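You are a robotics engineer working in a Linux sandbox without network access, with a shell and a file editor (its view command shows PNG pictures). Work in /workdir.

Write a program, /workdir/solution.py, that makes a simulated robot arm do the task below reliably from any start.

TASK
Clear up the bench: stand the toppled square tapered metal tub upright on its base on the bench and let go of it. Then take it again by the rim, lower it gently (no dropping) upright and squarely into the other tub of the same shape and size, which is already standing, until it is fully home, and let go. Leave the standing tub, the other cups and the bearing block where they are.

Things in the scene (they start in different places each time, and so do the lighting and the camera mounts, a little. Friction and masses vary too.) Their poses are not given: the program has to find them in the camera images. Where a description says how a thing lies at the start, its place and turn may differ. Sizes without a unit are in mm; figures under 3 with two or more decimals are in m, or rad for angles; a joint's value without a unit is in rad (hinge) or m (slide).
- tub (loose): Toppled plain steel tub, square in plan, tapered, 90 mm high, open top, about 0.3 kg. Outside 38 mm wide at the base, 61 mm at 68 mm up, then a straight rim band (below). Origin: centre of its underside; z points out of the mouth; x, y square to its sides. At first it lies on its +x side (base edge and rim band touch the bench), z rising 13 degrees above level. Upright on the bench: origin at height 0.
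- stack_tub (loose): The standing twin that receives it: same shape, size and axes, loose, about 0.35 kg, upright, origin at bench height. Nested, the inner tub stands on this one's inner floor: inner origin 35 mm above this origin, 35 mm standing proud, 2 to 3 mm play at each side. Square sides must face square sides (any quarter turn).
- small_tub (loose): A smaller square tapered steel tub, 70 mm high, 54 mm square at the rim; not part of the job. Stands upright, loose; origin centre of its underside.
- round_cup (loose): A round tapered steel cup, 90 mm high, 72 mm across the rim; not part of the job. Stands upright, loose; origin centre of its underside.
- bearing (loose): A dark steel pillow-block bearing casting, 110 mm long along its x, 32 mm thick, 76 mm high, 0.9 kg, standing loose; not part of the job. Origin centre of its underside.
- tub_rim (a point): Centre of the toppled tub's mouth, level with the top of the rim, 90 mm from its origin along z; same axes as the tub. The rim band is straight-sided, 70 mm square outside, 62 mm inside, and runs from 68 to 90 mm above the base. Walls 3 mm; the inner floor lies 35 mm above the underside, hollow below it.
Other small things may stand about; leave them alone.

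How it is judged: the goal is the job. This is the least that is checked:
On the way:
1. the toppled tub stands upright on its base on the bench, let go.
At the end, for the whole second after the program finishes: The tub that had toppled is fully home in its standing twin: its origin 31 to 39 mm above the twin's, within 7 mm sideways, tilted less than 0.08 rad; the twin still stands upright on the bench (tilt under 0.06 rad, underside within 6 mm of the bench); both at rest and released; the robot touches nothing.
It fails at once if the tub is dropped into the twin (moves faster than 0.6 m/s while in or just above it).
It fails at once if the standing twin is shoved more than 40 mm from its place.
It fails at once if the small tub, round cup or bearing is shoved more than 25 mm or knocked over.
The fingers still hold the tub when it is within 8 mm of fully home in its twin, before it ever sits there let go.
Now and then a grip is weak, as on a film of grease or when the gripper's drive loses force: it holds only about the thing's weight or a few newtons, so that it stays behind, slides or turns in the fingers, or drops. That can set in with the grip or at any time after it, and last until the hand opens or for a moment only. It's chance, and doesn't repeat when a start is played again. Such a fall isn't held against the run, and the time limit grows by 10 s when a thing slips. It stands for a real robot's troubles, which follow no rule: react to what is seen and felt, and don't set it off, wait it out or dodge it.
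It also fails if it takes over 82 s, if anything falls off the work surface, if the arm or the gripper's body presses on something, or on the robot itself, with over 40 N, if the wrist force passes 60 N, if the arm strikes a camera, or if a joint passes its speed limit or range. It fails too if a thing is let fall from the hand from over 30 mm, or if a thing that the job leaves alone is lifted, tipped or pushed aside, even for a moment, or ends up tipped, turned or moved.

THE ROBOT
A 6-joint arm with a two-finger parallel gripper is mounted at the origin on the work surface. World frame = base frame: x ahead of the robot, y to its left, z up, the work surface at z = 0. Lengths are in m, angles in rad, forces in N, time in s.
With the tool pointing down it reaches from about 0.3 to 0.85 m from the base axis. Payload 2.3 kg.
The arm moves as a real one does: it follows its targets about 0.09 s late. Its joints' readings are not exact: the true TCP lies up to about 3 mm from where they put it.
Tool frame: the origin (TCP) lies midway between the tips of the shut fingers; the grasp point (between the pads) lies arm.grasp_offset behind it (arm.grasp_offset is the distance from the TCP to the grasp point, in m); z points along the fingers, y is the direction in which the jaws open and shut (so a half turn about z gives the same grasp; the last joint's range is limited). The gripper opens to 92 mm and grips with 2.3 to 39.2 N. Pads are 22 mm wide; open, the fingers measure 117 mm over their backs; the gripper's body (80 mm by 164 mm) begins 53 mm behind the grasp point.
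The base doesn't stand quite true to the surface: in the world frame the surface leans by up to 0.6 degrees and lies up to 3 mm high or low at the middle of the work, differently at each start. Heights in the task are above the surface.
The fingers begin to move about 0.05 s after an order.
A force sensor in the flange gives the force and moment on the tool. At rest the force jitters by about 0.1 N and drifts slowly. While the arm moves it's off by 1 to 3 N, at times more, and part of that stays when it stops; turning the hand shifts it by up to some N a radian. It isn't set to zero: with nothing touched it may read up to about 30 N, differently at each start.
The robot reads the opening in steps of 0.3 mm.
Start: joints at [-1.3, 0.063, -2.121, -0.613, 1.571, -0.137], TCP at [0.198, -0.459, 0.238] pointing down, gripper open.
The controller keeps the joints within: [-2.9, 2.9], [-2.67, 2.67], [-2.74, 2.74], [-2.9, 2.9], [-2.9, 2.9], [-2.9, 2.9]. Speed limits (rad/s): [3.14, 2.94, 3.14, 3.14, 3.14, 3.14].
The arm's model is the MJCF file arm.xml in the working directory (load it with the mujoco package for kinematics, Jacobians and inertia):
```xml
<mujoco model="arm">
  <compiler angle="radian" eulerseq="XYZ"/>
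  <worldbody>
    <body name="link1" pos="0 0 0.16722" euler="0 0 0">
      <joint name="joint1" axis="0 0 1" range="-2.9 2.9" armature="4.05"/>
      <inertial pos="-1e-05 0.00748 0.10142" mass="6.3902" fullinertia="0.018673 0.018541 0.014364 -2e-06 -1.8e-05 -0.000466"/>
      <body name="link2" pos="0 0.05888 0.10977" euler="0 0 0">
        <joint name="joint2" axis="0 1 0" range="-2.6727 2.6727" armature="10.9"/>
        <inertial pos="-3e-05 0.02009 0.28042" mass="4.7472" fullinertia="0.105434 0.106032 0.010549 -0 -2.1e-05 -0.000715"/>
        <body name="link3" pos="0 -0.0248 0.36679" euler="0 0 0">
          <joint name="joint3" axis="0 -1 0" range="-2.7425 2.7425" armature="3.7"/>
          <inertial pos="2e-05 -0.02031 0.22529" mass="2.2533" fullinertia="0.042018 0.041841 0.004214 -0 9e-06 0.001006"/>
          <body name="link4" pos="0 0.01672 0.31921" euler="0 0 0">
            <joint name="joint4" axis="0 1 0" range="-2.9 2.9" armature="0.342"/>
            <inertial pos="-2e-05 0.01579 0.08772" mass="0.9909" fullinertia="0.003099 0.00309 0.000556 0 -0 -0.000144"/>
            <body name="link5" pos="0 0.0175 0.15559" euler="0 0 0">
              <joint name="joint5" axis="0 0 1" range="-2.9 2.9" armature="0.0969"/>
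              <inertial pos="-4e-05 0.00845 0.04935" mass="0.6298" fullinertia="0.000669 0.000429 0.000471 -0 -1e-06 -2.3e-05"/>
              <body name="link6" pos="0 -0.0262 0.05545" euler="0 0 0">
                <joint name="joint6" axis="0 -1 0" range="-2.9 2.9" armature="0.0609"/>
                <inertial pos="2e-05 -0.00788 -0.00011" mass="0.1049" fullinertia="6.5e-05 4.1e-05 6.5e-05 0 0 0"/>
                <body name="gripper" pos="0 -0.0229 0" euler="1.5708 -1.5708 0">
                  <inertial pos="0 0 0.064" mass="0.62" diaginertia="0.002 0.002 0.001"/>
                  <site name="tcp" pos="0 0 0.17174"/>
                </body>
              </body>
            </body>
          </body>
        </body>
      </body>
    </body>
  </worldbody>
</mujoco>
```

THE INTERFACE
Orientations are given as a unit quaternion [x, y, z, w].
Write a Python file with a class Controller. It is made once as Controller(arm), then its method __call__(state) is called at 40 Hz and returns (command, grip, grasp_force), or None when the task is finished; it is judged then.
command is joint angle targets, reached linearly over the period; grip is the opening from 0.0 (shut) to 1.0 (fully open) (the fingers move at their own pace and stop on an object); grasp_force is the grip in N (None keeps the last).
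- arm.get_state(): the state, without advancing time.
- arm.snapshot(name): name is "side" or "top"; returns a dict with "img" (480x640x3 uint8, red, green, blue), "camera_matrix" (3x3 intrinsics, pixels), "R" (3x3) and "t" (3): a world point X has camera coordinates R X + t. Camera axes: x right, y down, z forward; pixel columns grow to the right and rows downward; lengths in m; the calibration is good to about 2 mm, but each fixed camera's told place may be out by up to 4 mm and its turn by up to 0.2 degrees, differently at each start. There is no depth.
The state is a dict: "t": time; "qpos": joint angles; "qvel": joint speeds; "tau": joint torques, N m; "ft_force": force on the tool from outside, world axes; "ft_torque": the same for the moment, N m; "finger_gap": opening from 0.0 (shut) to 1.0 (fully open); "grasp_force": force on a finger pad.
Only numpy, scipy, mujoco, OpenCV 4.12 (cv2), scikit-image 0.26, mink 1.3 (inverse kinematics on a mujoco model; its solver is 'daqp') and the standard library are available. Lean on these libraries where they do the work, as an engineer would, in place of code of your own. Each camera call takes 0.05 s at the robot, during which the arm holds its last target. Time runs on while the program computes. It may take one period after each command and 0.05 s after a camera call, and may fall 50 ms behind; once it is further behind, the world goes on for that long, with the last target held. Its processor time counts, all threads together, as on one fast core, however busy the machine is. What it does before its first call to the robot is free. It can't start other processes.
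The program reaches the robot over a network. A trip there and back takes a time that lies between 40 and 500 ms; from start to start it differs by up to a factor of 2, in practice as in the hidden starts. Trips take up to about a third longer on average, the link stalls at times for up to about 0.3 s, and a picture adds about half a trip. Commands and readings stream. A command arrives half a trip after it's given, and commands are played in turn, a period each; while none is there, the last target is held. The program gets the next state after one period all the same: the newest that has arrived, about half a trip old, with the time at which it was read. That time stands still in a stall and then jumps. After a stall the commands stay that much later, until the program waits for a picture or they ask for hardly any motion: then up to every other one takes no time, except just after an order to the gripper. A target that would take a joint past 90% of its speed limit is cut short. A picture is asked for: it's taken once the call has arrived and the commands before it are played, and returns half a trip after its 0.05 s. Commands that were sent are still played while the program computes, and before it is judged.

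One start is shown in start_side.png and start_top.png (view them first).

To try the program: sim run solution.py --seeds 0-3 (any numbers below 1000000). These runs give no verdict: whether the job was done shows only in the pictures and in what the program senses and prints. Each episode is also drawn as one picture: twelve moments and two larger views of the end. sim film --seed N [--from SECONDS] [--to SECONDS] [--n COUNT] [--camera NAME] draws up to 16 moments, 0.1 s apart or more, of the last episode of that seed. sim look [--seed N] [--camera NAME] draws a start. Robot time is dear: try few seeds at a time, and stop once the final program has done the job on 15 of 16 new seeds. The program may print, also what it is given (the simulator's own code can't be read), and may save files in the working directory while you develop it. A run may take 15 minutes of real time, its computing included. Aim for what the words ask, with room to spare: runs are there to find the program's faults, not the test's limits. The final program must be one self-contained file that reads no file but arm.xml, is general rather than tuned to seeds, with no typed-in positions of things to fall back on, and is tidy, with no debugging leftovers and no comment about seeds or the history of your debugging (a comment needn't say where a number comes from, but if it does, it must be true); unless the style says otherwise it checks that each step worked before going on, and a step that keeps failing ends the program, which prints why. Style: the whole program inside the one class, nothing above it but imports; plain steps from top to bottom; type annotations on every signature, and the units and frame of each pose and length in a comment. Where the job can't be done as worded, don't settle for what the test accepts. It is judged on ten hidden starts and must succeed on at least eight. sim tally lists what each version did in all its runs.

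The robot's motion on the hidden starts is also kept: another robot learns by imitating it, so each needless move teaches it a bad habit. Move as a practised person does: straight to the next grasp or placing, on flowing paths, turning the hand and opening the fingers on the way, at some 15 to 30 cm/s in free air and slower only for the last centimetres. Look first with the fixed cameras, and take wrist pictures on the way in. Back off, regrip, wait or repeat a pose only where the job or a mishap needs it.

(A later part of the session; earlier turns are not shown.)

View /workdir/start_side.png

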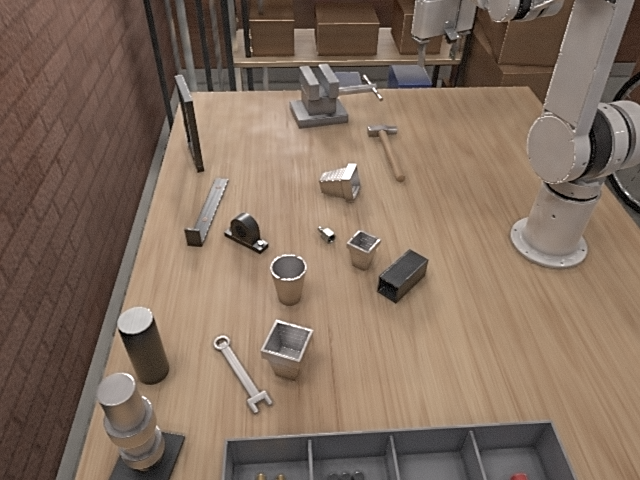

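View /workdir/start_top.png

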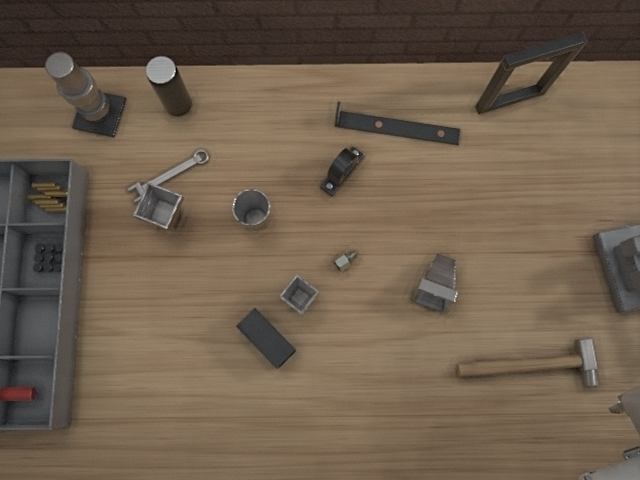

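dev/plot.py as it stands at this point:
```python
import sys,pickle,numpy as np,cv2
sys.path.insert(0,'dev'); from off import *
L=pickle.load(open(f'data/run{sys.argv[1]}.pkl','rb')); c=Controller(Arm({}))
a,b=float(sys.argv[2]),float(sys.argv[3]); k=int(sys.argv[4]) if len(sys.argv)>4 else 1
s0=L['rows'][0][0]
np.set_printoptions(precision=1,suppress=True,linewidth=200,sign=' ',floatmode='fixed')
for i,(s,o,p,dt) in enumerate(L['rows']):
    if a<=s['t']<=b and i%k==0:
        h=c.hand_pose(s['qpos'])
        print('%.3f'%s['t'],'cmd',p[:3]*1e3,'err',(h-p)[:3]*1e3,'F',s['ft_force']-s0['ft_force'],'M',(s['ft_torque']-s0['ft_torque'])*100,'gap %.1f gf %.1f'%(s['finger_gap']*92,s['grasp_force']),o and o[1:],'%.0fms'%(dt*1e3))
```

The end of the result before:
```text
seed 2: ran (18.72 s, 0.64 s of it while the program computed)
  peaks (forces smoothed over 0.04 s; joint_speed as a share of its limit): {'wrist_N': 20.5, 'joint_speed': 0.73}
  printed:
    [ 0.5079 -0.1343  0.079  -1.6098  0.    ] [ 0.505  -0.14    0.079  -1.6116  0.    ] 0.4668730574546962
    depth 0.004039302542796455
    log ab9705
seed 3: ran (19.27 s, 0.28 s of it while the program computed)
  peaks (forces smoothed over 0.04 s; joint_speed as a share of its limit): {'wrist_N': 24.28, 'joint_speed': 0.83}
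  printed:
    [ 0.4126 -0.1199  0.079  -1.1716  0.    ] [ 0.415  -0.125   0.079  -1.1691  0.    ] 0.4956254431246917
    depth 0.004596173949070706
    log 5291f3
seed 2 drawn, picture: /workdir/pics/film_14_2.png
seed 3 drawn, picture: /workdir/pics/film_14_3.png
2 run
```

View /workdir/pics/film_14_2.png

```bash
cd /workdir; python dev/plot.py 2 0 20 4
```

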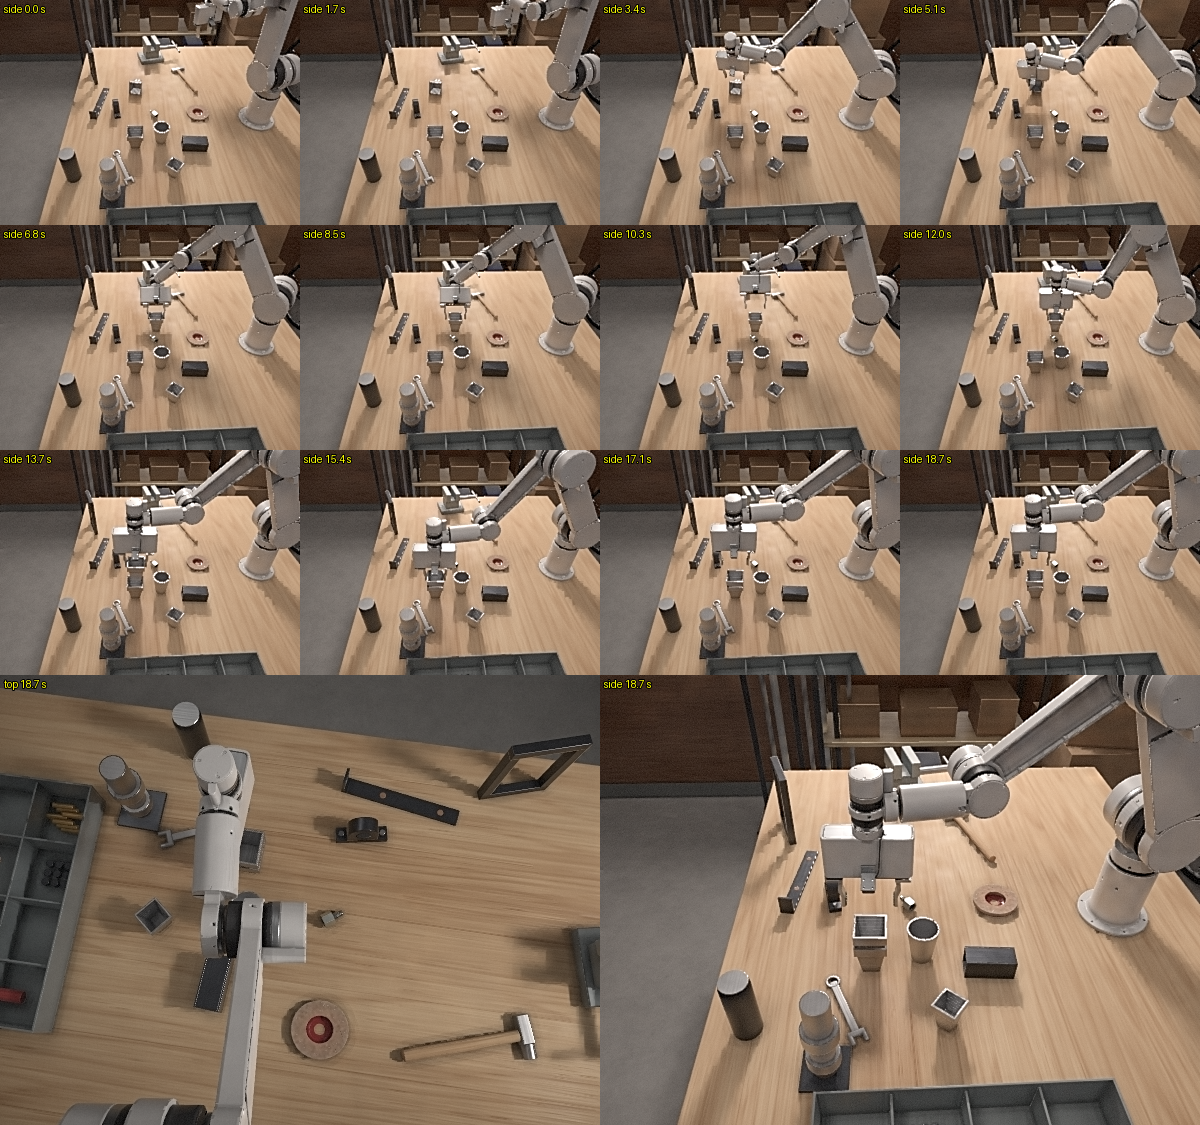

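```text
0.000 cmd [ 198.2 -458.5  249.4] err [-0.0 -0.0  0.0] F [ 0.0  0.0  0.0] M [ 0.0  0.0  0.0] gap 92.0 gf 0.0 (1.0, 30.0) 685ms
1.150 cmd [ 198.8 -458.2  249.2] err [-0.6 -0.3  0.2] F [-0.1 -0.2  0.3] M [-0.7  0.2 -0.2] gap 92.0 gf 0.0 (1.0, 30.0) 0ms
1.250 cmd [ 201.6 -456.7  248.4] err [-3.4 -1.8  1.0] F [-0.1  0.1 -0.0] M [ 0.4 -0.0 -1.0] gap 92.0 gf 0.0 (1.0, 30.0) 0ms
1.350 cmd [ 207.7 -453.5  246.7] err [-9.4 -5.0  2.7] F [-0.2 -0.1 -0.1] M [-1.1  0.8  0.8] gap 92.0 gf 0.0 (1.0, 30.0) 0ms
1.450 cmd [ 217.8 -448.2  243.7] err [-17.9  -9.6   5.6] F [-0.2 -0.4 -0.4] M [-1.7  1.2  1.0] gap 92.0 gf 0.0 (1.0, 30.0) 0ms
1.550 cmd [ 232.5 -440.5  239.4] err [-27.7 -14.9   9.0] F [-0.3 -0.3 -0.2] M [-1.4  1.5  0.7] gap 92.0 gf 0.0 (1.0, 30.0) 0ms
1.650 cmd [ 251.6 -430.4  233.9] err [-38.1 -20.3  12.0] F [-0.7 -0.5  0.1] M [-2.1  2.0  1.1] gap 92.0 gf 0.0 (1.0, 30.0) 0ms
1.750 cmd [ 275.0 -418.0  227.1] err [-48.4 -25.8  15.0] F [-0.6 -1.6 -0.3] M [-1.3  1.4  1.8] gap 92.0 gf 0.0 (1.0, 30.0) 0ms
1.850 cmd [ 302.1 -403.8  219.2] err [-58.0 -30.8  17.9] F [-0.4 -0.4 -0.4] M [-2.8  0.7  0.1] gap 92.0 gf 0.0 (1.0, 30.0) 0ms
1.950 cmd [ 332.2 -387.9  210.5] err [-66.3 -35.1  20.4] F [-2.2 -0.5  0.0] M [-2.8  1.1  1.5] gap 92.0 gf 0.0 (1.0, 30.0) 1ms
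2.050 cmd [ 364.5 -370.9  201.1] err [-72.9 -38.4  22.3] F [-0.4 -1.5  0.5] M [-3.7  0.8  1.7] gap 92.0 gf 0.0 (1.0, 30.0) 0ms
2.150 cmd [ 398.0 -353.3  191.4] err [-77.4 -40.5  23.4] F [-1.1 -1.1 -0.2] M [-5.3  1.2  2.5] gap 92.0 gf 0.0 (1.0, 30.0) 0ms
2.250 cmd [ 431.6 -335.5  181.6] err [-79.9 -41.1  23.3] F [-1.9 -1.6  0.6] M [-5.3  0.0  0.1] gap 92.0 gf 0.0 (1.0, 30.0) 0ms
2.350 cmd [ 464.4 -318.3  172.1] err [-80.3 -39.9  21.8] F [-0.6  0.2  0.4] M [-6.2 -0.5  2.1] gap 92.0 gf 0.0 (1.0, 30.0) 0ms
2.450 cmd [ 495.3 -302.0  163.1] err [-77.7 -38.4  20.5] F [-1.4 -0.9  0.1] M [-7.7 -1.2  2.3] gap 92.0 gf 0.0 (1.0, 30.0) 0ms
2.550 cmd [ 523.6 -287.1  154.9] err [-72.6 -35.8  18.8] F [-1.9 -1.2  1.2] M [-8.2 -2.7  1.2] gap 92.0 gf 0.0 (1.0, 30.0) 0ms
2.650 cmd [ 548.3 -274.1  147.7] err [-65.3 -32.2  16.8] F [-0.9 -0.2 -0.4] M [-9.1 -2.0  2.3] gap 92.0 gf 0.0 (1.0, 30.0) 0ms
2.750 cmd [ 568.9 -263.2  141.7] err [-56.2 -27.8  14.6] F [-1.0  0.4 -0.9] M [-8.9 -3.7  1.8] gap 92.0 gf 0.0 (1.0, 30.0) 0ms
2.850 cmd [ 585.0 -254.7  137.0] err [-46.1 -22.6  11.8] F [-1.8 -0.1  0.2] M [-10.9  -3.4   3.2] gap 92.0 gf 0.0 (1.0, 30.0) 0ms
2.950 cmd [ 596.7 -248.6  133.5] err [-35.3 -17.1   9.0] F [-1.0 -1.3  0.7] M [-10.3  -4.4   2.7] gap 92.0 gf 0.0 (1.0, 30.0) 0ms
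3.050 cmd [ 604.1 -244.7  126.7] err [-24.7 -11.6  10.6] F [-0.8 -1.9  0.7] M [-11.0  -3.9   3.1] gap 92.0 gf 0.0 (1.0, 30.0) 0ms
3.150 cmd [ 607.9 -242.7  111.3] err [-15.0  -6.6  22.3] F [-0.2 -1.2  1.2] M [-11.2  -3.7   3.6] gap 92.0 gf 0.0 (1.0, 30.0) 1ms
3.250 cmd [ 609.0 -242.1   88.8] err [-6.6 -2.8 41.3] F [-1.2 -1.2  1.4] M [-12.8  -3.6   2.8] gap 92.0 gf 0.0 (1.0, 30.0) 0ms
3.350 cmd [ 609.1 -242.0   65.0] err [-1.3 -0.7 55.2] F [-0.1 -1.7  2.1] M [-13.4  -2.4   2.5] gap 92.0 gf 0.0 (1.0, 30.0) 0ms
3.450 cmd [ 609.1 -242.0   46.6] err [  0.5   0.2  53.8] F [-1.3  0.1  1.5] M [-13.3  -0.0   2.7] gap 92.0 gf 0.0 (1.0, 30.0) 0ms
3.550 cmd [ 609.1 -242.0   37.8] err [-0.4  0.7 36.4] F [-0.2 -0.5  0.8] M [-13.4  -0.6   2.7] gap 92.0 gf 0.0 (1.0, 30.0) 0ms
3.650 cmd [ 609.1 -242.0   36.6] err [-2.2  1.4 13.0] F [-1.0 -1.9 -0.2] M [-12.5  -1.0   1.9] gap 92.0 gf 0.0 (1.0, 30.0) 0ms
3.750 cmd [ 609.1 -242.0   36.6] err [-3.2  1.8 -2.1] F [-1.7 -0.7  0.5] M [-11.4   0.5   2.8] gap 92.0 gf 0.0 (0.0, 30.0) 0ms
3.850 cmd [ 609.1 -242.0   36.6] err [-2.0  1.3 -3.8] F [-1.3 -0.7  1.3] M [-13.1  -1.0   2.7] gap 92.0 gf 0.0 (0.0, 30.0) 0ms
3.950 cmd [ 609.1 -242.0   36.6] err [ 0.1  0.4  0.5] F [-0.8 -0.7  0.9] M [-13.4  -2.6   2.5] gap 84.0 gf 0.0 (0.0, 30.0) 0ms
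4.050 cmd [ 609.1 -242.0   36.6] err [ 1.0  0.0  2.7] F [-1.2 -1.9  0.6] M [-21.0   3.0   1.2] gap 71.5 gf 0.0 (0.0, 30.0) 0ms
4.150 cmd [ 609.1 -242.0   36.6] err [ 1.0 -0.0  2.7] F [-1.3 -0.1  2.9] M [-12.8   8.5  -2.6] gap 69.9 gf 30.0 (0.0, 30.0) 0ms
4.250 cmd [ 609.1 -242.0   36.6] err [ 1.1 -0.2  2.6] F [-2.3  0.6  6.7] M [-18.3  36.9  -9.1] gap 69.9 gf 30.0 (0.0, 30.0) 0ms
4.350 cmd [ 609.1 -242.0   36.6] err [ 1.3 -0.3  2.6] F [-2.5  0.5  7.8] M [-25.9  47.9 -10.8] gap 69.9 gf 30.0 (0.0, 30.0) 0ms
4.450 cmd [ 609.1 -242.0   36.6] err [ 1.3 -0.3  2.5] F [-2.5  0.4  7.8] M [-25.2  48.8 -11.1] gap 69.9 gf 30.0 (0.0, 30.0) 0ms
4.550 cmd [ 609.1 -242.0   36.6] err [ 1.3 -0.3  2.6] F [-2.3  0.4  7.7] M [-25.2  48.5 -11.1] gap 69.9 gf 30.0 (0.0, 30.0) 0ms
4.650 cmd [ 609.1 -242.0   36.6] err [ 1.3 -0.3  2.6] F [-2.3  0.3  7.7] M [-24.1  47.5 -10.4] gap 69.9 gf 30.0 (0.0, 30.0) 0ms
4.750 cmd [ 609.1 -242.0   40.7] err [ 1.3 -0.3 -1.5] F [-2.7  0.5  7.7] M [-25.0  48.2 -11.9] gap 69.9 gf 30.0 (0.0, 30.0) 0ms
4.850 cmd [ 609.1 -242.0   60.0] err [  1.3  -0.3 -20.8] F [-2.3  0.4  7.7] M [-25.4  48.0 -11.8] gap 69.9 gf 30.0 (0.0, 30.0) 0ms
4.950 cmd [ 609.1 -242.0   90.3] err [  1.1  -0.2 -51.0] F [-0.3 -1.2 -2.3] M [ -2.9 -16.6   5.9] gap 69.9 gf 30.0 (0.0, 30.0) 1ms
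5.050 cmd [ 608.3 -241.2  117.6] err [ -1.0   0.5 -72.0] F [-2.0 -0.9 -6.2] M [23.1 -8.6  0.8] gap 69.9 gf 30.0 (0.0, 30.0) 0ms
5.150 cmd [ 605.5 -238.5  130.1] err [  1.0  -1.9 -58.9] F [-2.1 -1.9 -5.4] M [17.7 -5.5  1.5] gap 69.9 gf 30.0 (0.0, 30.0) 0ms
5.250 cmd [ 600.2 -233.3  131.0] err [  8.1  -7.1 -24.3] F [ 0.1 -0.4 -2.2] M [ 7.3 -8.9  2.8] gap 69.9 gf 30.0 (0.0, 30.0) 0ms
5.350 cmd [ 592.4 -225.6  131.0] err [ 16.9 -13.4   1.3] F [-0.9 -0.7 -1.5] M [ 1.0 -9.0  5.3] gap 69.9 gf 30.0 (0.0, 30.0) 0ms
5.450 cmd [ 582.2 -215.6  131.0] err [ 24.1 -19.4   7.0] F [-0.4 -1.9 -2.3] M [ -2.4 -13.8   5.9] gap 69.9 gf 30.0 (0.0, 30.0) 0ms
5.550 cmd [ 570.3 -204.0  131.0] err [ 26.8 -23.2   1.0] F [-1.4 -1.1 -3.6] M [-2.1 -4.8  3.5] gap 69.9 gf 30.0 (0.0, 30.0) 0ms
5.650 cmd [ 557.5 -191.4  131.0] err [ 28.7 -26.1  -1.8] F [-1.0 -1.0 -4.6] M [-14.2  -2.0   3.0] gap 69.9 gf 30.0 (0.0, 30.0) 0ms
5.750 cmd [ 544.6 -178.8  131.0] err [ 30.1 -27.9  -1.0] F [-0.1 -2.1 -3.9] M [-29.9  -2.4   3.2] gap 69.9 gf 30.0 (0.0, 30.0) 0ms
5.850 cmd [ 532.6 -167.1  131.0] err [ 29.3 -27.9  -0.1] F [-1.2 -2.7 -3.8] M [-43.7   1.4   2.4] gap 69.9 gf 30.0 (0.0, 30.0) 0ms
5.950 cmd [ 522.3 -157.0  131.0] err [ 25.8 -25.5  -0.2] F [-1.4 -2.1 -5.5] M [-59.4   3.5   5.0] gap 69.9 gf 30.0 (0.0, 30.0) 1ms
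6.050 cmd [ 514.3 -149.1  131.0] err [ 20.5 -21.1  -0.8] F [-2.5 -1.2 -3.7] M [-71.7   4.5   4.1] gap 69.9 gf 30.0 (0.0, 30.0) 0ms
6.150 cmd [ 508.9 -143.8  131.0] err [ 15.4 -16.2   0.1] F [-1.1 -0.3 -5.7] M [-82.0   2.7   4.8] gap 69.9 gf 30.0 (0.0, 30.0) 0ms
6.250 cmd [ 506.0 -140.9  129.7] err [ 10.4 -11.1   2.3] F [-1.0 -2.3 -5.5] M [-90.8   1.5   4.0] gap 69.9 gf 30.0 (0.0, 30.0) 0ms
6.350 cmd [ 505.0 -140.0  117.4] err [ 5.6 -6.2 14.3] F [-1.0  0.1 -5.9] M [-94.6   0.9   3.9] gap 69.9 gf 30.0 (0.0, 30.0) 0ms
6.450 cmd [ 505.0 -140.0   99.6] err [ 2.3 -2.7 31.2] F [-0.8 -1.0 -5.2] M [-94.0   0.8   6.5] gap 69.9 gf 30.0 (0.0, 30.0) 0ms
6.550 cmd [ 505.0 -140.0   91.2] err [ 2.0 -1.8 33.7] F [-0.1 -0.8 -4.9] M [-86.9  -0.3   3.9] gap 69.9 gf 30.0 (0.0, 30.0) 0ms
7.133 cmd [ 505.0 -140.0   90.3] err [ 0.5 -0.4  2.1] F [-1.0 -1.2 -6.0] M [-100.1   -2.5    0.1] gap 69.9 gf 30.0 (0.0, 30.0) 1ms
7.233 cmd [ 505.0 -140.0   88.9] err [ 0.4 -0.3  3.3] F [-1.2 -1.2 -5.9] M [-102.8   -2.2    1.6] gap 69.9 gf 30.0 (0.0, 30.0) 0ms
7.333 cmd [ 505.0 -140.0   87.5] err [ 0.3 -0.3  4.0] F [-1.2 -0.6 -6.2] M [-100.6   -2.1    1.4] gap 69.9 gf 30.0 (0.0, 30.0) 0ms
7.433 cmd [ 505.0 -140.0   86.1] err [ 0.6 -0.5  4.1] F [-0.8 -1.1 -5.6] M [-102.1   -1.3    2.1] gap 69.9 gf 30.0 (0.0, 30.0) 0ms
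7.533 cmd [ 505.0 -140.0   84.7] err [ 0.6 -0.5  3.8] F [-0.6 -1.3 -5.6] M [-102.1   -2.9    1.0] gap 69.9 gf 30.0 (0.0, 30.0) 0ms
7.633 cmd [ 505.0 -140.0   83.3] err [ 0.4 -0.3  3.5] F [-0.8 -1.2 -6.0] M [-102.6   -2.6    0.5] gap 69.9 gf 30.0 (0.0, 30.0) 1ms
7.733 cmd [ 505.0 -140.0   81.9] err [ 0.1 -0.1  3.3] F [-0.7 -1.1 -6.2] M [-100.9   -1.5    2.3] gap 69.9 gf 30.0 (0.0, 30.0) 1ms
7.833 cmd [ 505.0 -140.0   80.5] err [ 0.1 -0.1  3.3] F [-0.8 -1.5 -5.9] M [-102.5   -1.4    3.1] gap 69.9 gf 30.0 (0.0, 30.0) 0ms
7.933 cmd [ 505.0 -140.0   83.2] err [ 0.8 -0.1 -0.1] F [-4.1 -1.0  9.6] M [ 147.3   23.2   52.0] gap 69.9 gf 30.0 (1.0, 30.0) 0ms
8.033 cmd [ 505.0 -140.0   83.2] err [ 1.5 -0.5 -0.2] F [-5.8  0.6 19.6] M [ 317.1   51.3   83.7] gap 69.9 gf 30.0 (1.0, 30.0) 0ms
8.133 cmd [ 505.0 -140.0   83.2] err [ 1.0 -0.6 -0.2] F [-0.8 -1.1 -1.8] M [-41.3  -2.0   1.2] gap 72.8 gf 0.0 (1.0, 30.0) 0ms
8.233 cmd [ 505.0 -140.0   83.2] err [ 0.7 -0.3 -0.1] F [-0.9 -0.9 -2.2] M [-44.5  -2.9   2.0] gap 84.3 gf 0.0 (1.0, 30.0) 0ms
8.333 cmd [ 505.0 -140.0   83.2] err [ 0.4 -0.2 -0.2] F [-0.9 -1.1 -2.5] M [-42.8  -2.5   2.2] gap 91.1 gf 0.0 (1.0, 30.0) 1ms
8.433 cmd [ 505.0 -140.0   83.2] err [ 0.2 -0.2 -0.2] F [-0.7 -1.1 -2.3] M [-43.1  -3.5   2.6] gap 92.0 gf 0.0 (1.0, 30.0) 0ms
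8.533 cmd [ 505.0 -140.0   83.2] err [ 0.1 -0.1 -0.2] F [-0.7 -0.9 -2.2] M [-43.2  -3.4   2.8] gap 92.0 gf 0.0 (1.0, 30.0) 0ms
8.633 cmd [ 505.0 -140.0   83.2] err [ 0.1 -0.1 -0.1] F [-0.7 -1.3 -2.4] M [-44.6  -4.0   1.7] gap 92.0 gf 0.0 (1.0, 30.0) 0ms
8.733 cmd [ 504.9 -142.9   84.8] err [ 0.2  2.8 -1.7] F [-0.5 -1.2 -2.7] M [-43.5  -5.4   1.6] gap 92.0 gf 0.0 (1.0, 30.0) 0ms
8.833 cmd [ 504.3 -156.4   92.4] err [ 0.8 16.3 -9.2] F [-0.5 -1.4 -2.2] M [-43.0  -3.9   1.1] gap 92.0 gf 0.0 (1.0, 30.0) 0ms
8.933 cmd [ 503.5 -177.0  103.9] err [  0.4  36.8 -20.7] F [-0.2 -0.3 -3.0] M [-42.0  -4.8   1.0] gap 92.0 gf 0.0 (1.0, 30.0) 0ms
9.033 cmd [ 502.8 -194.3  113.6] err [ -1.4  47.0 -26.5] F [-1.4  0.4 -3.8] M [-44.7  -4.3   2.3] gap 92.0 gf 0.0 (1.0, 30.0) 0ms
9.133 cmd [ 502.5 -200.9  117.3] err [ -0.9  34.5 -18.8] F [-0.8 -1.6 -3.9] M [-42.9  -3.1   2.3] gap 92.0 gf 0.0 (1.0, 30.0) 0ms
9.708 cmd [ 502.5 -201.0  117.4] err [-1.1  0.8 -0.6] F [-0.7 -1.3 -2.1] M [-42.3  -3.6   1.2] gap 92.0 gf 0.0 (1.0, 30.0) 0ms
9.808 cmd [ 502.6 -199.9  117.2] err [-0.8 -0.5 -0.3] F [-0.9 -1.1 -2.5] M [-44.4  -4.3   2.4] gap 92.0 gf 0.0 (1.0, 30.0) 0ms
9.908 cmd [ 502.7 -196.5  116.8] err [-0.6 -4.1  0.3] F [-0.8 -1.5 -2.4] M [-41.7  -5.1  -0.1] gap 92.0 gf 0.0 (1.0, 30.0) 0ms
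10.008 cmd [ 502.9 -190.4  116.0] err [  0.3 -11.1   0.7] F [-1.2 -1.0 -1.9] M [-45.9  -3.0   0.9] gap 92.0 gf 0.0 (1.0, 30.0) 0ms
10.108 cmd [ 503.3 -181.9  115.0] err [  1.1 -18.8   0.8] F [-0.6 -2.2 -2.7] M [-44.7  -3.8   1.7] gap 92.0 gf 0.0 (1.0, 30.0) 0ms
10.208 cmd [ 503.7 -171.8  113.7] err [  0.7 -24.1   1.3] F [-1.0 -2.3 -2.3] M [-43.7  -3.6   2.1] gap 92.0 gf 0.0 (1.0, 30.0) 0ms
10.308 cmd [ 504.1 -161.2  112.4] err [ -0.2 -26.5   2.4] F [ 0.0 -2.6 -2.5] M [-39.8  -2.3   3.0] gap 92.0 gf 0.0 (1.0, 30.0) 0ms
10.408 cmd [ 504.5 -151.4  111.2] err [ -1.1 -25.9   3.5] F [-1.0 -2.4 -1.4] M [-35.6  -3.1   3.2] gap 92.0 gf 0.0 (1.0, 30.0) 1ms
10.508 cmd [ 504.9 -143.3  110.1] err [ -1.8 -22.5   3.6] F [-0.5 -1.4 -0.4] M [-30.7  -2.1   2.3] gap 92.0 gf 0.0 (1.0, 30.0) 0ms
10.608 cmd [ 505.1 -137.8  109.4] err [ -2.0 -17.0   2.6] F [-0.3 -1.9 -1.2] M [-23.5  -2.2   3.3] gap 92.0 gf 0.0 (1.0, 30.0) 0ms
10.708 cmd [ 505.2 -134.9  106.7] err [ -1.6 -10.2   3.9] F [ 0.2  0.1 -0.3] M [-19.1  -1.3   2.6] gap 92.0 gf 0.0 (1.0, 30.0) 0ms
10.808 cmd [ 505.2 -134.2   95.3] err [-1.0 -3.7 14.1] F [-0.7 -0.9 -0.2] M [-15.0  -2.1   4.1] gap 92.0 gf 0.0 (1.0, 30.0) 0ms
10.908 cmd [ 505.2 -134.2   82.9] err [-0.2  0.4 25.2] F [-0.7 -1.4  0.6] M [-12.9  -0.8   2.9] gap 92.0 gf 0.0 (1.0, 30.0) 0ms
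11.008 cmd [ 505.2 -134.2   79.0] err [  1.6   1.0  23.9] F [-0.5 -1.3  1.5] M [-13.0  -2.2   3.2] gap 92.0 gf 0.0 (1.0, 30.0) 0ms
11.108 cmd [ 505.2 -134.2   79.0] err [  1.3   0.7  10.2] F [-2.1 -0.7  0.9] M [-16.5  -2.5   1.8] gap 92.0 gf 0.0 (0.0, 18.0) 0ms
11.208 cmd [ 505.2 -134.2   79.0] err [-0.9  1.5 -2.0] F [-0.6 -1.5 -0.0] M [-16.3  -0.4   3.7] gap 92.0 gf 0.0 (0.0, 18.0) 0ms
11.308 cmd [ 505.2 -134.2   79.0] err [-0.8  1.2 -2.5] F [-1.1 -1.4  0.2] M [-14.3  -1.0   3.4] gap 86.6 gf 0.0 (0.0, 18.0) 0ms
11.408 cmd [ 505.2 -134.2   79.0] err [ 0.5  0.3  1.0] F [-0.7 -1.2  0.5] M [-16.7  -1.2   2.9] gap 74.7 gf 0.0 (0.0, 18.0) 0ms
11.508 cmd [ 505.2 -134.2   79.0] err [ 0.7  0.0  1.8] F [-1.1 -1.1 -4.0] M [-12.9   1.0   3.0] gap 69.9 gf 18.0 (0.0, 18.0) 0ms
11.608 cmd [ 505.2 -134.2   79.0] err [ 0.7 -0.1  1.6] F [-1.2 -0.3  2.2] M [-0.1 10.9  2.4] gap 69.9 gf 18.0 (0.0, 18.0) 0ms
11.708 cmd [ 505.2 -134.2   79.0] err [ 0.7 -0.2  1.6] F [-2.7 -0.1  6.8] M [ 12.6  64.8   1.2] gap 69.9 gf 18.0 (0.0, 18.0) 0ms
11.808 cmd [ 505.2 -134.2   79.0] err [ 0.8 -0.2  1.6] F [-2.7 -0.1  7.5] M [ 15.7  70.3   0.1] gap 69.9 gf 18.0 (0.0, 18.0) 1ms
11.908 cmd [ 505.2 -134.2   79.0] err [ 0.8 -0.2  1.6] F [-2.8  0.3  7.5] M [ 14.7  70.5   0.5] gap 69.9 gf 18.0 (0.0, 18.0) 0ms
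12.008 cmd [ 505.2 -134.2   79.0] err [ 0.8 -0.2  1.6] F [-2.8  0.0  7.7] M [ 14.6  70.9   1.0] gap 69.9 gf 18.0 (0.0, 18.0) 1ms
12.108 cmd [ 505.2 -134.2   81.4] err [ 0.8 -0.2 -0.8] F [-2.8  0.2  7.5] M [ 15.2  70.8   0.3] gap 69.9 gf 18.0 (0.0, 18.0) 0ms
12.208 cmd [ 505.2 -134.2  100.8] err [  0.8  -0.2 -20.3] F [-2.7  0.1  7.4] M [ 14.8  70.8   0.7] gap 69.9 gf 18.0 (0.0, 18.0) 0ms
12.308 cmd [ 505.2 -134.2  137.0] err [  0.6  -0.2 -56.3] F [ 1.1 -1.7 -0.7] M [-22.3 -25.8   2.2] gap 69.9 gf 18.0 (0.0, 18.0) 0ms
12.408 cmd [ 505.9 -132.4  172.9] err [ -4.6  -0.2 -88.0] F [-1.0 -0.6 -6.3] M [-13.7  -0.1   3.9] gap 69.9 gf 18.0 (0.0, 18.0) 0ms
12.508 cmd [ 508.7 -125.3  191.8] err [ -9.6  -6.5 -80.5] F [-0.5 -2.5 -6.1] M [-12.0   2.8   2.7] gap 69.9 gf 18.0 (0.0, 18.0) 0ms
12.608 cmd [ 514.2 -110.7  194.0] err [-11.5 -22.3 -37.8] F [-0.9 -3.0 -3.3] M [-20.1   1.0   2.7] gap 69.9 gf 18.0 (0.0, 18.0) 0ms
12.708 cmd [522.8 -88.4 194.0] err [-13.7 -42.3  -0.4] F [-0.5 -2.5  0.6] M [-27.3  -1.2   1.4] gap 69.9 gf 18.0 (0.0, 18.0) 0ms
12.808 cmd [534.0 -59.2 194.0] err [-19.4 -60.4   9.5] F [-0.8 -1.9 -0.1] M [-28.5  -3.7   3.6] gap 69.9 gf 18.0 (0.0, 18.0) 0ms
12.908 cmd [547.1 -25.1 194.0] err [-28.8 -73.6   0.9] F [-1.9 -1.6 -4.6] M [-22.8   5.4   3.0] gap 69.9 gf 18.0 (0.0, 18.0) 1ms
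13.008 cmd [ 561.0   11.3  194.0] err [-34.5 -82.8  -3.9] F [-1.2 -1.5 -4.7] M [-22.2   2.2   3.1] gap 69.9 gf 18.0 (0.0, 18.0) 0ms
13.108 cmd [ 574.9   47.4  194.0] err [-35.3 -86.6  -3.2] F [ 0.1 -1.4 -3.7] M [-20.3  -1.5   4.4] gap 69.9 gf 18.0 (0.0, 18.0) 0ms
13.208 cmd [ 587.4   80.2  194.0] err [-33.6 -83.5  -2.4] F [-0.3 -2.2 -4.3] M [-15.4  -2.2   2.5] gap 69.9 gf 18.0 (0.0, 18.0) 0ms
13.308 cmd [ 597.9  107.4  194.0] err [-30.0 -74.1  -2.5] F [-0.6  0.6 -3.8] M [-11.3  -3.2   3.3] gap 69.9 gf 18.0 (0.0, 18.0) 0ms
13.408 cmd [ 605.5  127.3  192.3] err [-24.3 -59.6  -1.2] F [-1.0 -0.9 -4.4] M [-7.8 -4.3  3.0] gap 69.9 gf 18.0 (0.0, 18.0) 0ms
13.508 cmd [ 610.2  139.5  185.2] err [-17.3 -42.0   5.6] F [-0.2 -0.2 -3.4] M [-6.2 -6.5  3.4] gap 69.9 gf 18.0 (0.0, 18.0) 1ms
13.608 cmd [ 612.2  144.6  172.8] err [-10.1 -24.2  17.6] F [-1.0 -1.8 -3.2] M [-4.4 -5.3  2.0] gap 69.9 gf 18.0 (0.0, 18.0) 0ms
13.708 cmd [ 612.5  145.4  158.0] err [-4.2 -9.8 28.6] F [-1.4 -1.0 -3.5] M [-3.4 -3.0  3.7] gap 69.9 gf 18.0 (0.0, 18.0) 0ms
13.808 cmd [ 612.5  145.4  144.9] err [-1.0 -2.4 32.1] F [-0.7 -0.9 -2.8] M [-6.4 -3.2  4.7] gap 69.9 gf 18.0 (0.0, 18.0) 0ms
13.908 cmd [ 612.5  145.4  136.6] err [-0.1 -0.6 26.2] F [-0.5 -0.7 -3.0] M [-12.2  -6.0   3.2] gap 69.9 gf 18.0 (0.0, 18.0) 0ms
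14.008 cmd [ 612.5  145.4  134.1] err [-1.2 -0.8 13.0] F [-1.5 -2.1 -3.7] M [-13.8  -1.8   3.0] gap 69.9 gf 18.0 (0.0, 18.0) 0ms
14.108 cmd [ 612.5  145.4  133.3] err [-2.2 -0.9  1.8] F [ 0.1 -1.3 -4.0] M [-14.1  -0.1   1.8] gap 69.9 gf 18.0 (0.0, 18.0) 0ms
14.208 cmd [ 612.5  145.4  131.9] err [-1.6 -0.8 -0.8] F [-0.7 -1.1 -4.0] M [-15.5  -2.8   2.0] gap 69.9 gf 18.0 (0.0, 18.0) 0ms
14.308 cmd [ 612.5  145.4  130.5] err [-0.7 -0.7  1.8] F [-0.4 -0.5 -3.7] M [-14.8  -1.5   2.4] gap 69.9 gf 18.0 (0.0, 18.0) 1ms
14.408 cmd [ 612.5  145.4  129.1] err [ 0.1 -0.6  4.2] F [-0.5 -1.2 -3.2] M [-13.1  -1.4   1.8] gap 69.9 gf 18.0 (0.0, 18.0) 0ms
14.508 cmd [ 612.5  145.4  127.7] err [ 0.6 -0.4  5.1] F [-0.8 -1.2 -3.7] M [-14.9  -1.1   2.4] gap 69.9 gf 18.0 (0.0, 18.0) 0ms
14.608 cmd [ 612.5  145.4  126.3] err [ 0.7 -0.2  4.7] F [-0.6 -0.7 -3.3] M [-15.2  -1.0   2.4] gap 69.9 gf 18.0 (0.0, 18.0) 0ms
14.708 cmd [ 612.5  145.4  124.9] err [ 0.5 -0.1  4.0] F [-0.4 -0.9 -3.7] M [-14.5  -2.5   3.1] gap 69.9 gf 18.0 (0.0, 18.0) 0ms
14.808 cmd [ 612.5  145.4  123.5] err [ 0.2 -0.1  3.5] F [-1.0 -1.0 -3.7] M [-14.9  -1.1   2.2] gap 69.9 gf 18.0 (0.0, 18.0) 0ms
14.908 cmd [ 612.5  145.4  122.1] err [ 0.1 -0.0  3.4] F [-1.0 -1.0 -3.3] M [-14.4  -0.7   2.8] gap 69.9 gf 18.0 (0.0, 18.0) 0ms
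15.008 cmd [ 612.5  145.4  120.7] err [ 0.1 -0.0  3.4] F [-0.9 -0.9 -3.1] M [-14.7  -1.3   2.3] gap 69.9 gf 18.0 (0.0, 18.0) 0ms
15.108 cmd [ 612.5  145.4  119.3] err [ 0.1 -0.0  3.4] F [-1.5 -0.6 -3.3] M [-14.3  -1.2   2.3] gap 69.9 gf 18.0 (0.0, 18.0) 0ms
15.208 cmd [ 612.5  145.4  117.9] err [ 0.0  0.0  3.3] F [-0.7 -0.7 -3.5] M [-15.6  -0.7   1.7] gap 69.9 gf 18.0 (0.0, 18.0) 0ms
15.308 cmd [ 612.5  145.4  116.5] err [ 0.0  0.0  3.3] F [-0.6 -0.9 -3.2] M [-15.1  -1.2   1.1] gap 69.9 gf 18.0 (0.0, 18.0) 0ms
15.408 cmd [ 612.5  145.4  115.1] err [ 0.0 -0.0  3.3] F [-0.3 -1.1 -2.8] M [-14.2  -1.4   2.1] gap 69.9 gf 18.0 (0.0, 18.0) 0ms
15.508 cmd [ 612.5  145.4  118.1] err [ 0.8  0.1 -0.0] F [-2.6 -0.6  5.6] M [-21.8  52.6   2.3] gap 69.9 gf 18.0 (1.0, 18.0) 0ms
15.608 cmd [ 612.5  145.4  118.1] err [ 1.4  0.2 -0.1] F [-3.4 -1.0 12.1] M [-23.8  86.4   1.5] gap 69.9 gf 18.0 (1.0, 18.0) 0ms
15.708 cmd [ 612.5  145.4  118.1] err [ 0.6  0.1 -0.1] F [-0.7 -1.2  0.2] M [-16.1  -1.2   1.7] gap 75.3 gf 0.0 (1.0, 18.0) 0ms
15.808 cmd [ 612.5  145.4  118.1] err [ 0.4  0.1  0.1] F [-0.7 -1.0 -0.0] M [-15.2  -1.6   3.0] gap 87.2 gf 0.0 (1.0, 18.0) 0ms
15.908 cmd [ 612.5  145.4  118.1] err [ 0.2  0.0 -0.1] F [-0.8 -0.7  0.3] M [-15.4  -1.3   1.7] gap 91.4 gf 0.0 (1.0, 18.0) 0ms
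16.008 cmd [ 612.5  145.4  118.1] err [ 0.1  0.0 -0.2] F [-0.9 -1.0  0.4] M [-15.2  -1.2   3.0] gap 92.0 gf 0.0 (1.0, 18.0) 0ms
16.108 cmd [ 612.5  145.4  118.1] err [ 0.0 -0.0 -0.2] F [-1.1 -1.0  0.5] M [-15.5  -0.8   1.7] gap 92.0 gf 0.0 (1.0, 18.0) 0ms
16.208 cmd [ 612.5  145.4  118.1] err [ 0.0  0.0 -0.1] F [-0.6 -1.0  0.4] M [-16.2  -0.9   2.5] gap 92.0 gf 0.0 (1.0, 18.0) 0ms
16.308 cmd [ 612.5  145.4  122.4] err [ 0.1  0.0 -4.3] F [-0.7 -0.9  0.5] M [-16.1  -0.8   2.5] gap 92.0 gf 0.0 (1.0, 18.0) 0ms
16.408 cmd [ 612.5  145.4  137.0] err [  0.0   0.0 -18.9] F [-0.6 -1.0  0.3] M [-15.7  -0.8   1.9] gap 92.0 gf 0.0 (1.0, 18.0) 0ms
16.508 cmd [ 612.5  145.4  159.7] err [ -0.9  -0.1 -41.1] F [-0.2 -1.4 -0.2] M [-14.7  -1.5   2.3] gap 92.0 gf 0.0 (1.0, 18.0) 0ms
16.608 cmd [ 612.5  145.4  182.8] err [ -2.8  -0.3 -56.8] F [-0.9 -0.8 -1.5] M [-16.5  -1.5   2.4] gap 92.0 gf 0.0 (1.0, 18.0) 0ms
16.708 cmd [ 612.5  145.4  198.6] err [ -2.5  -0.3 -52.1] F [-1.8 -1.5 -1.5] M [-15.8  -2.0   2.0] gap 92.0 gf 0.0 (1.0, 18.0) 0ms
16.808 cmd [ 612.5  145.4  203.9] err [ -0.9  -0.1 -30.0] F [-1.0 -1.9  0.3] M [-16.2  -1.3   2.9] gap 92.0 gf 0.0 (1.0, 18.0) 0ms
```

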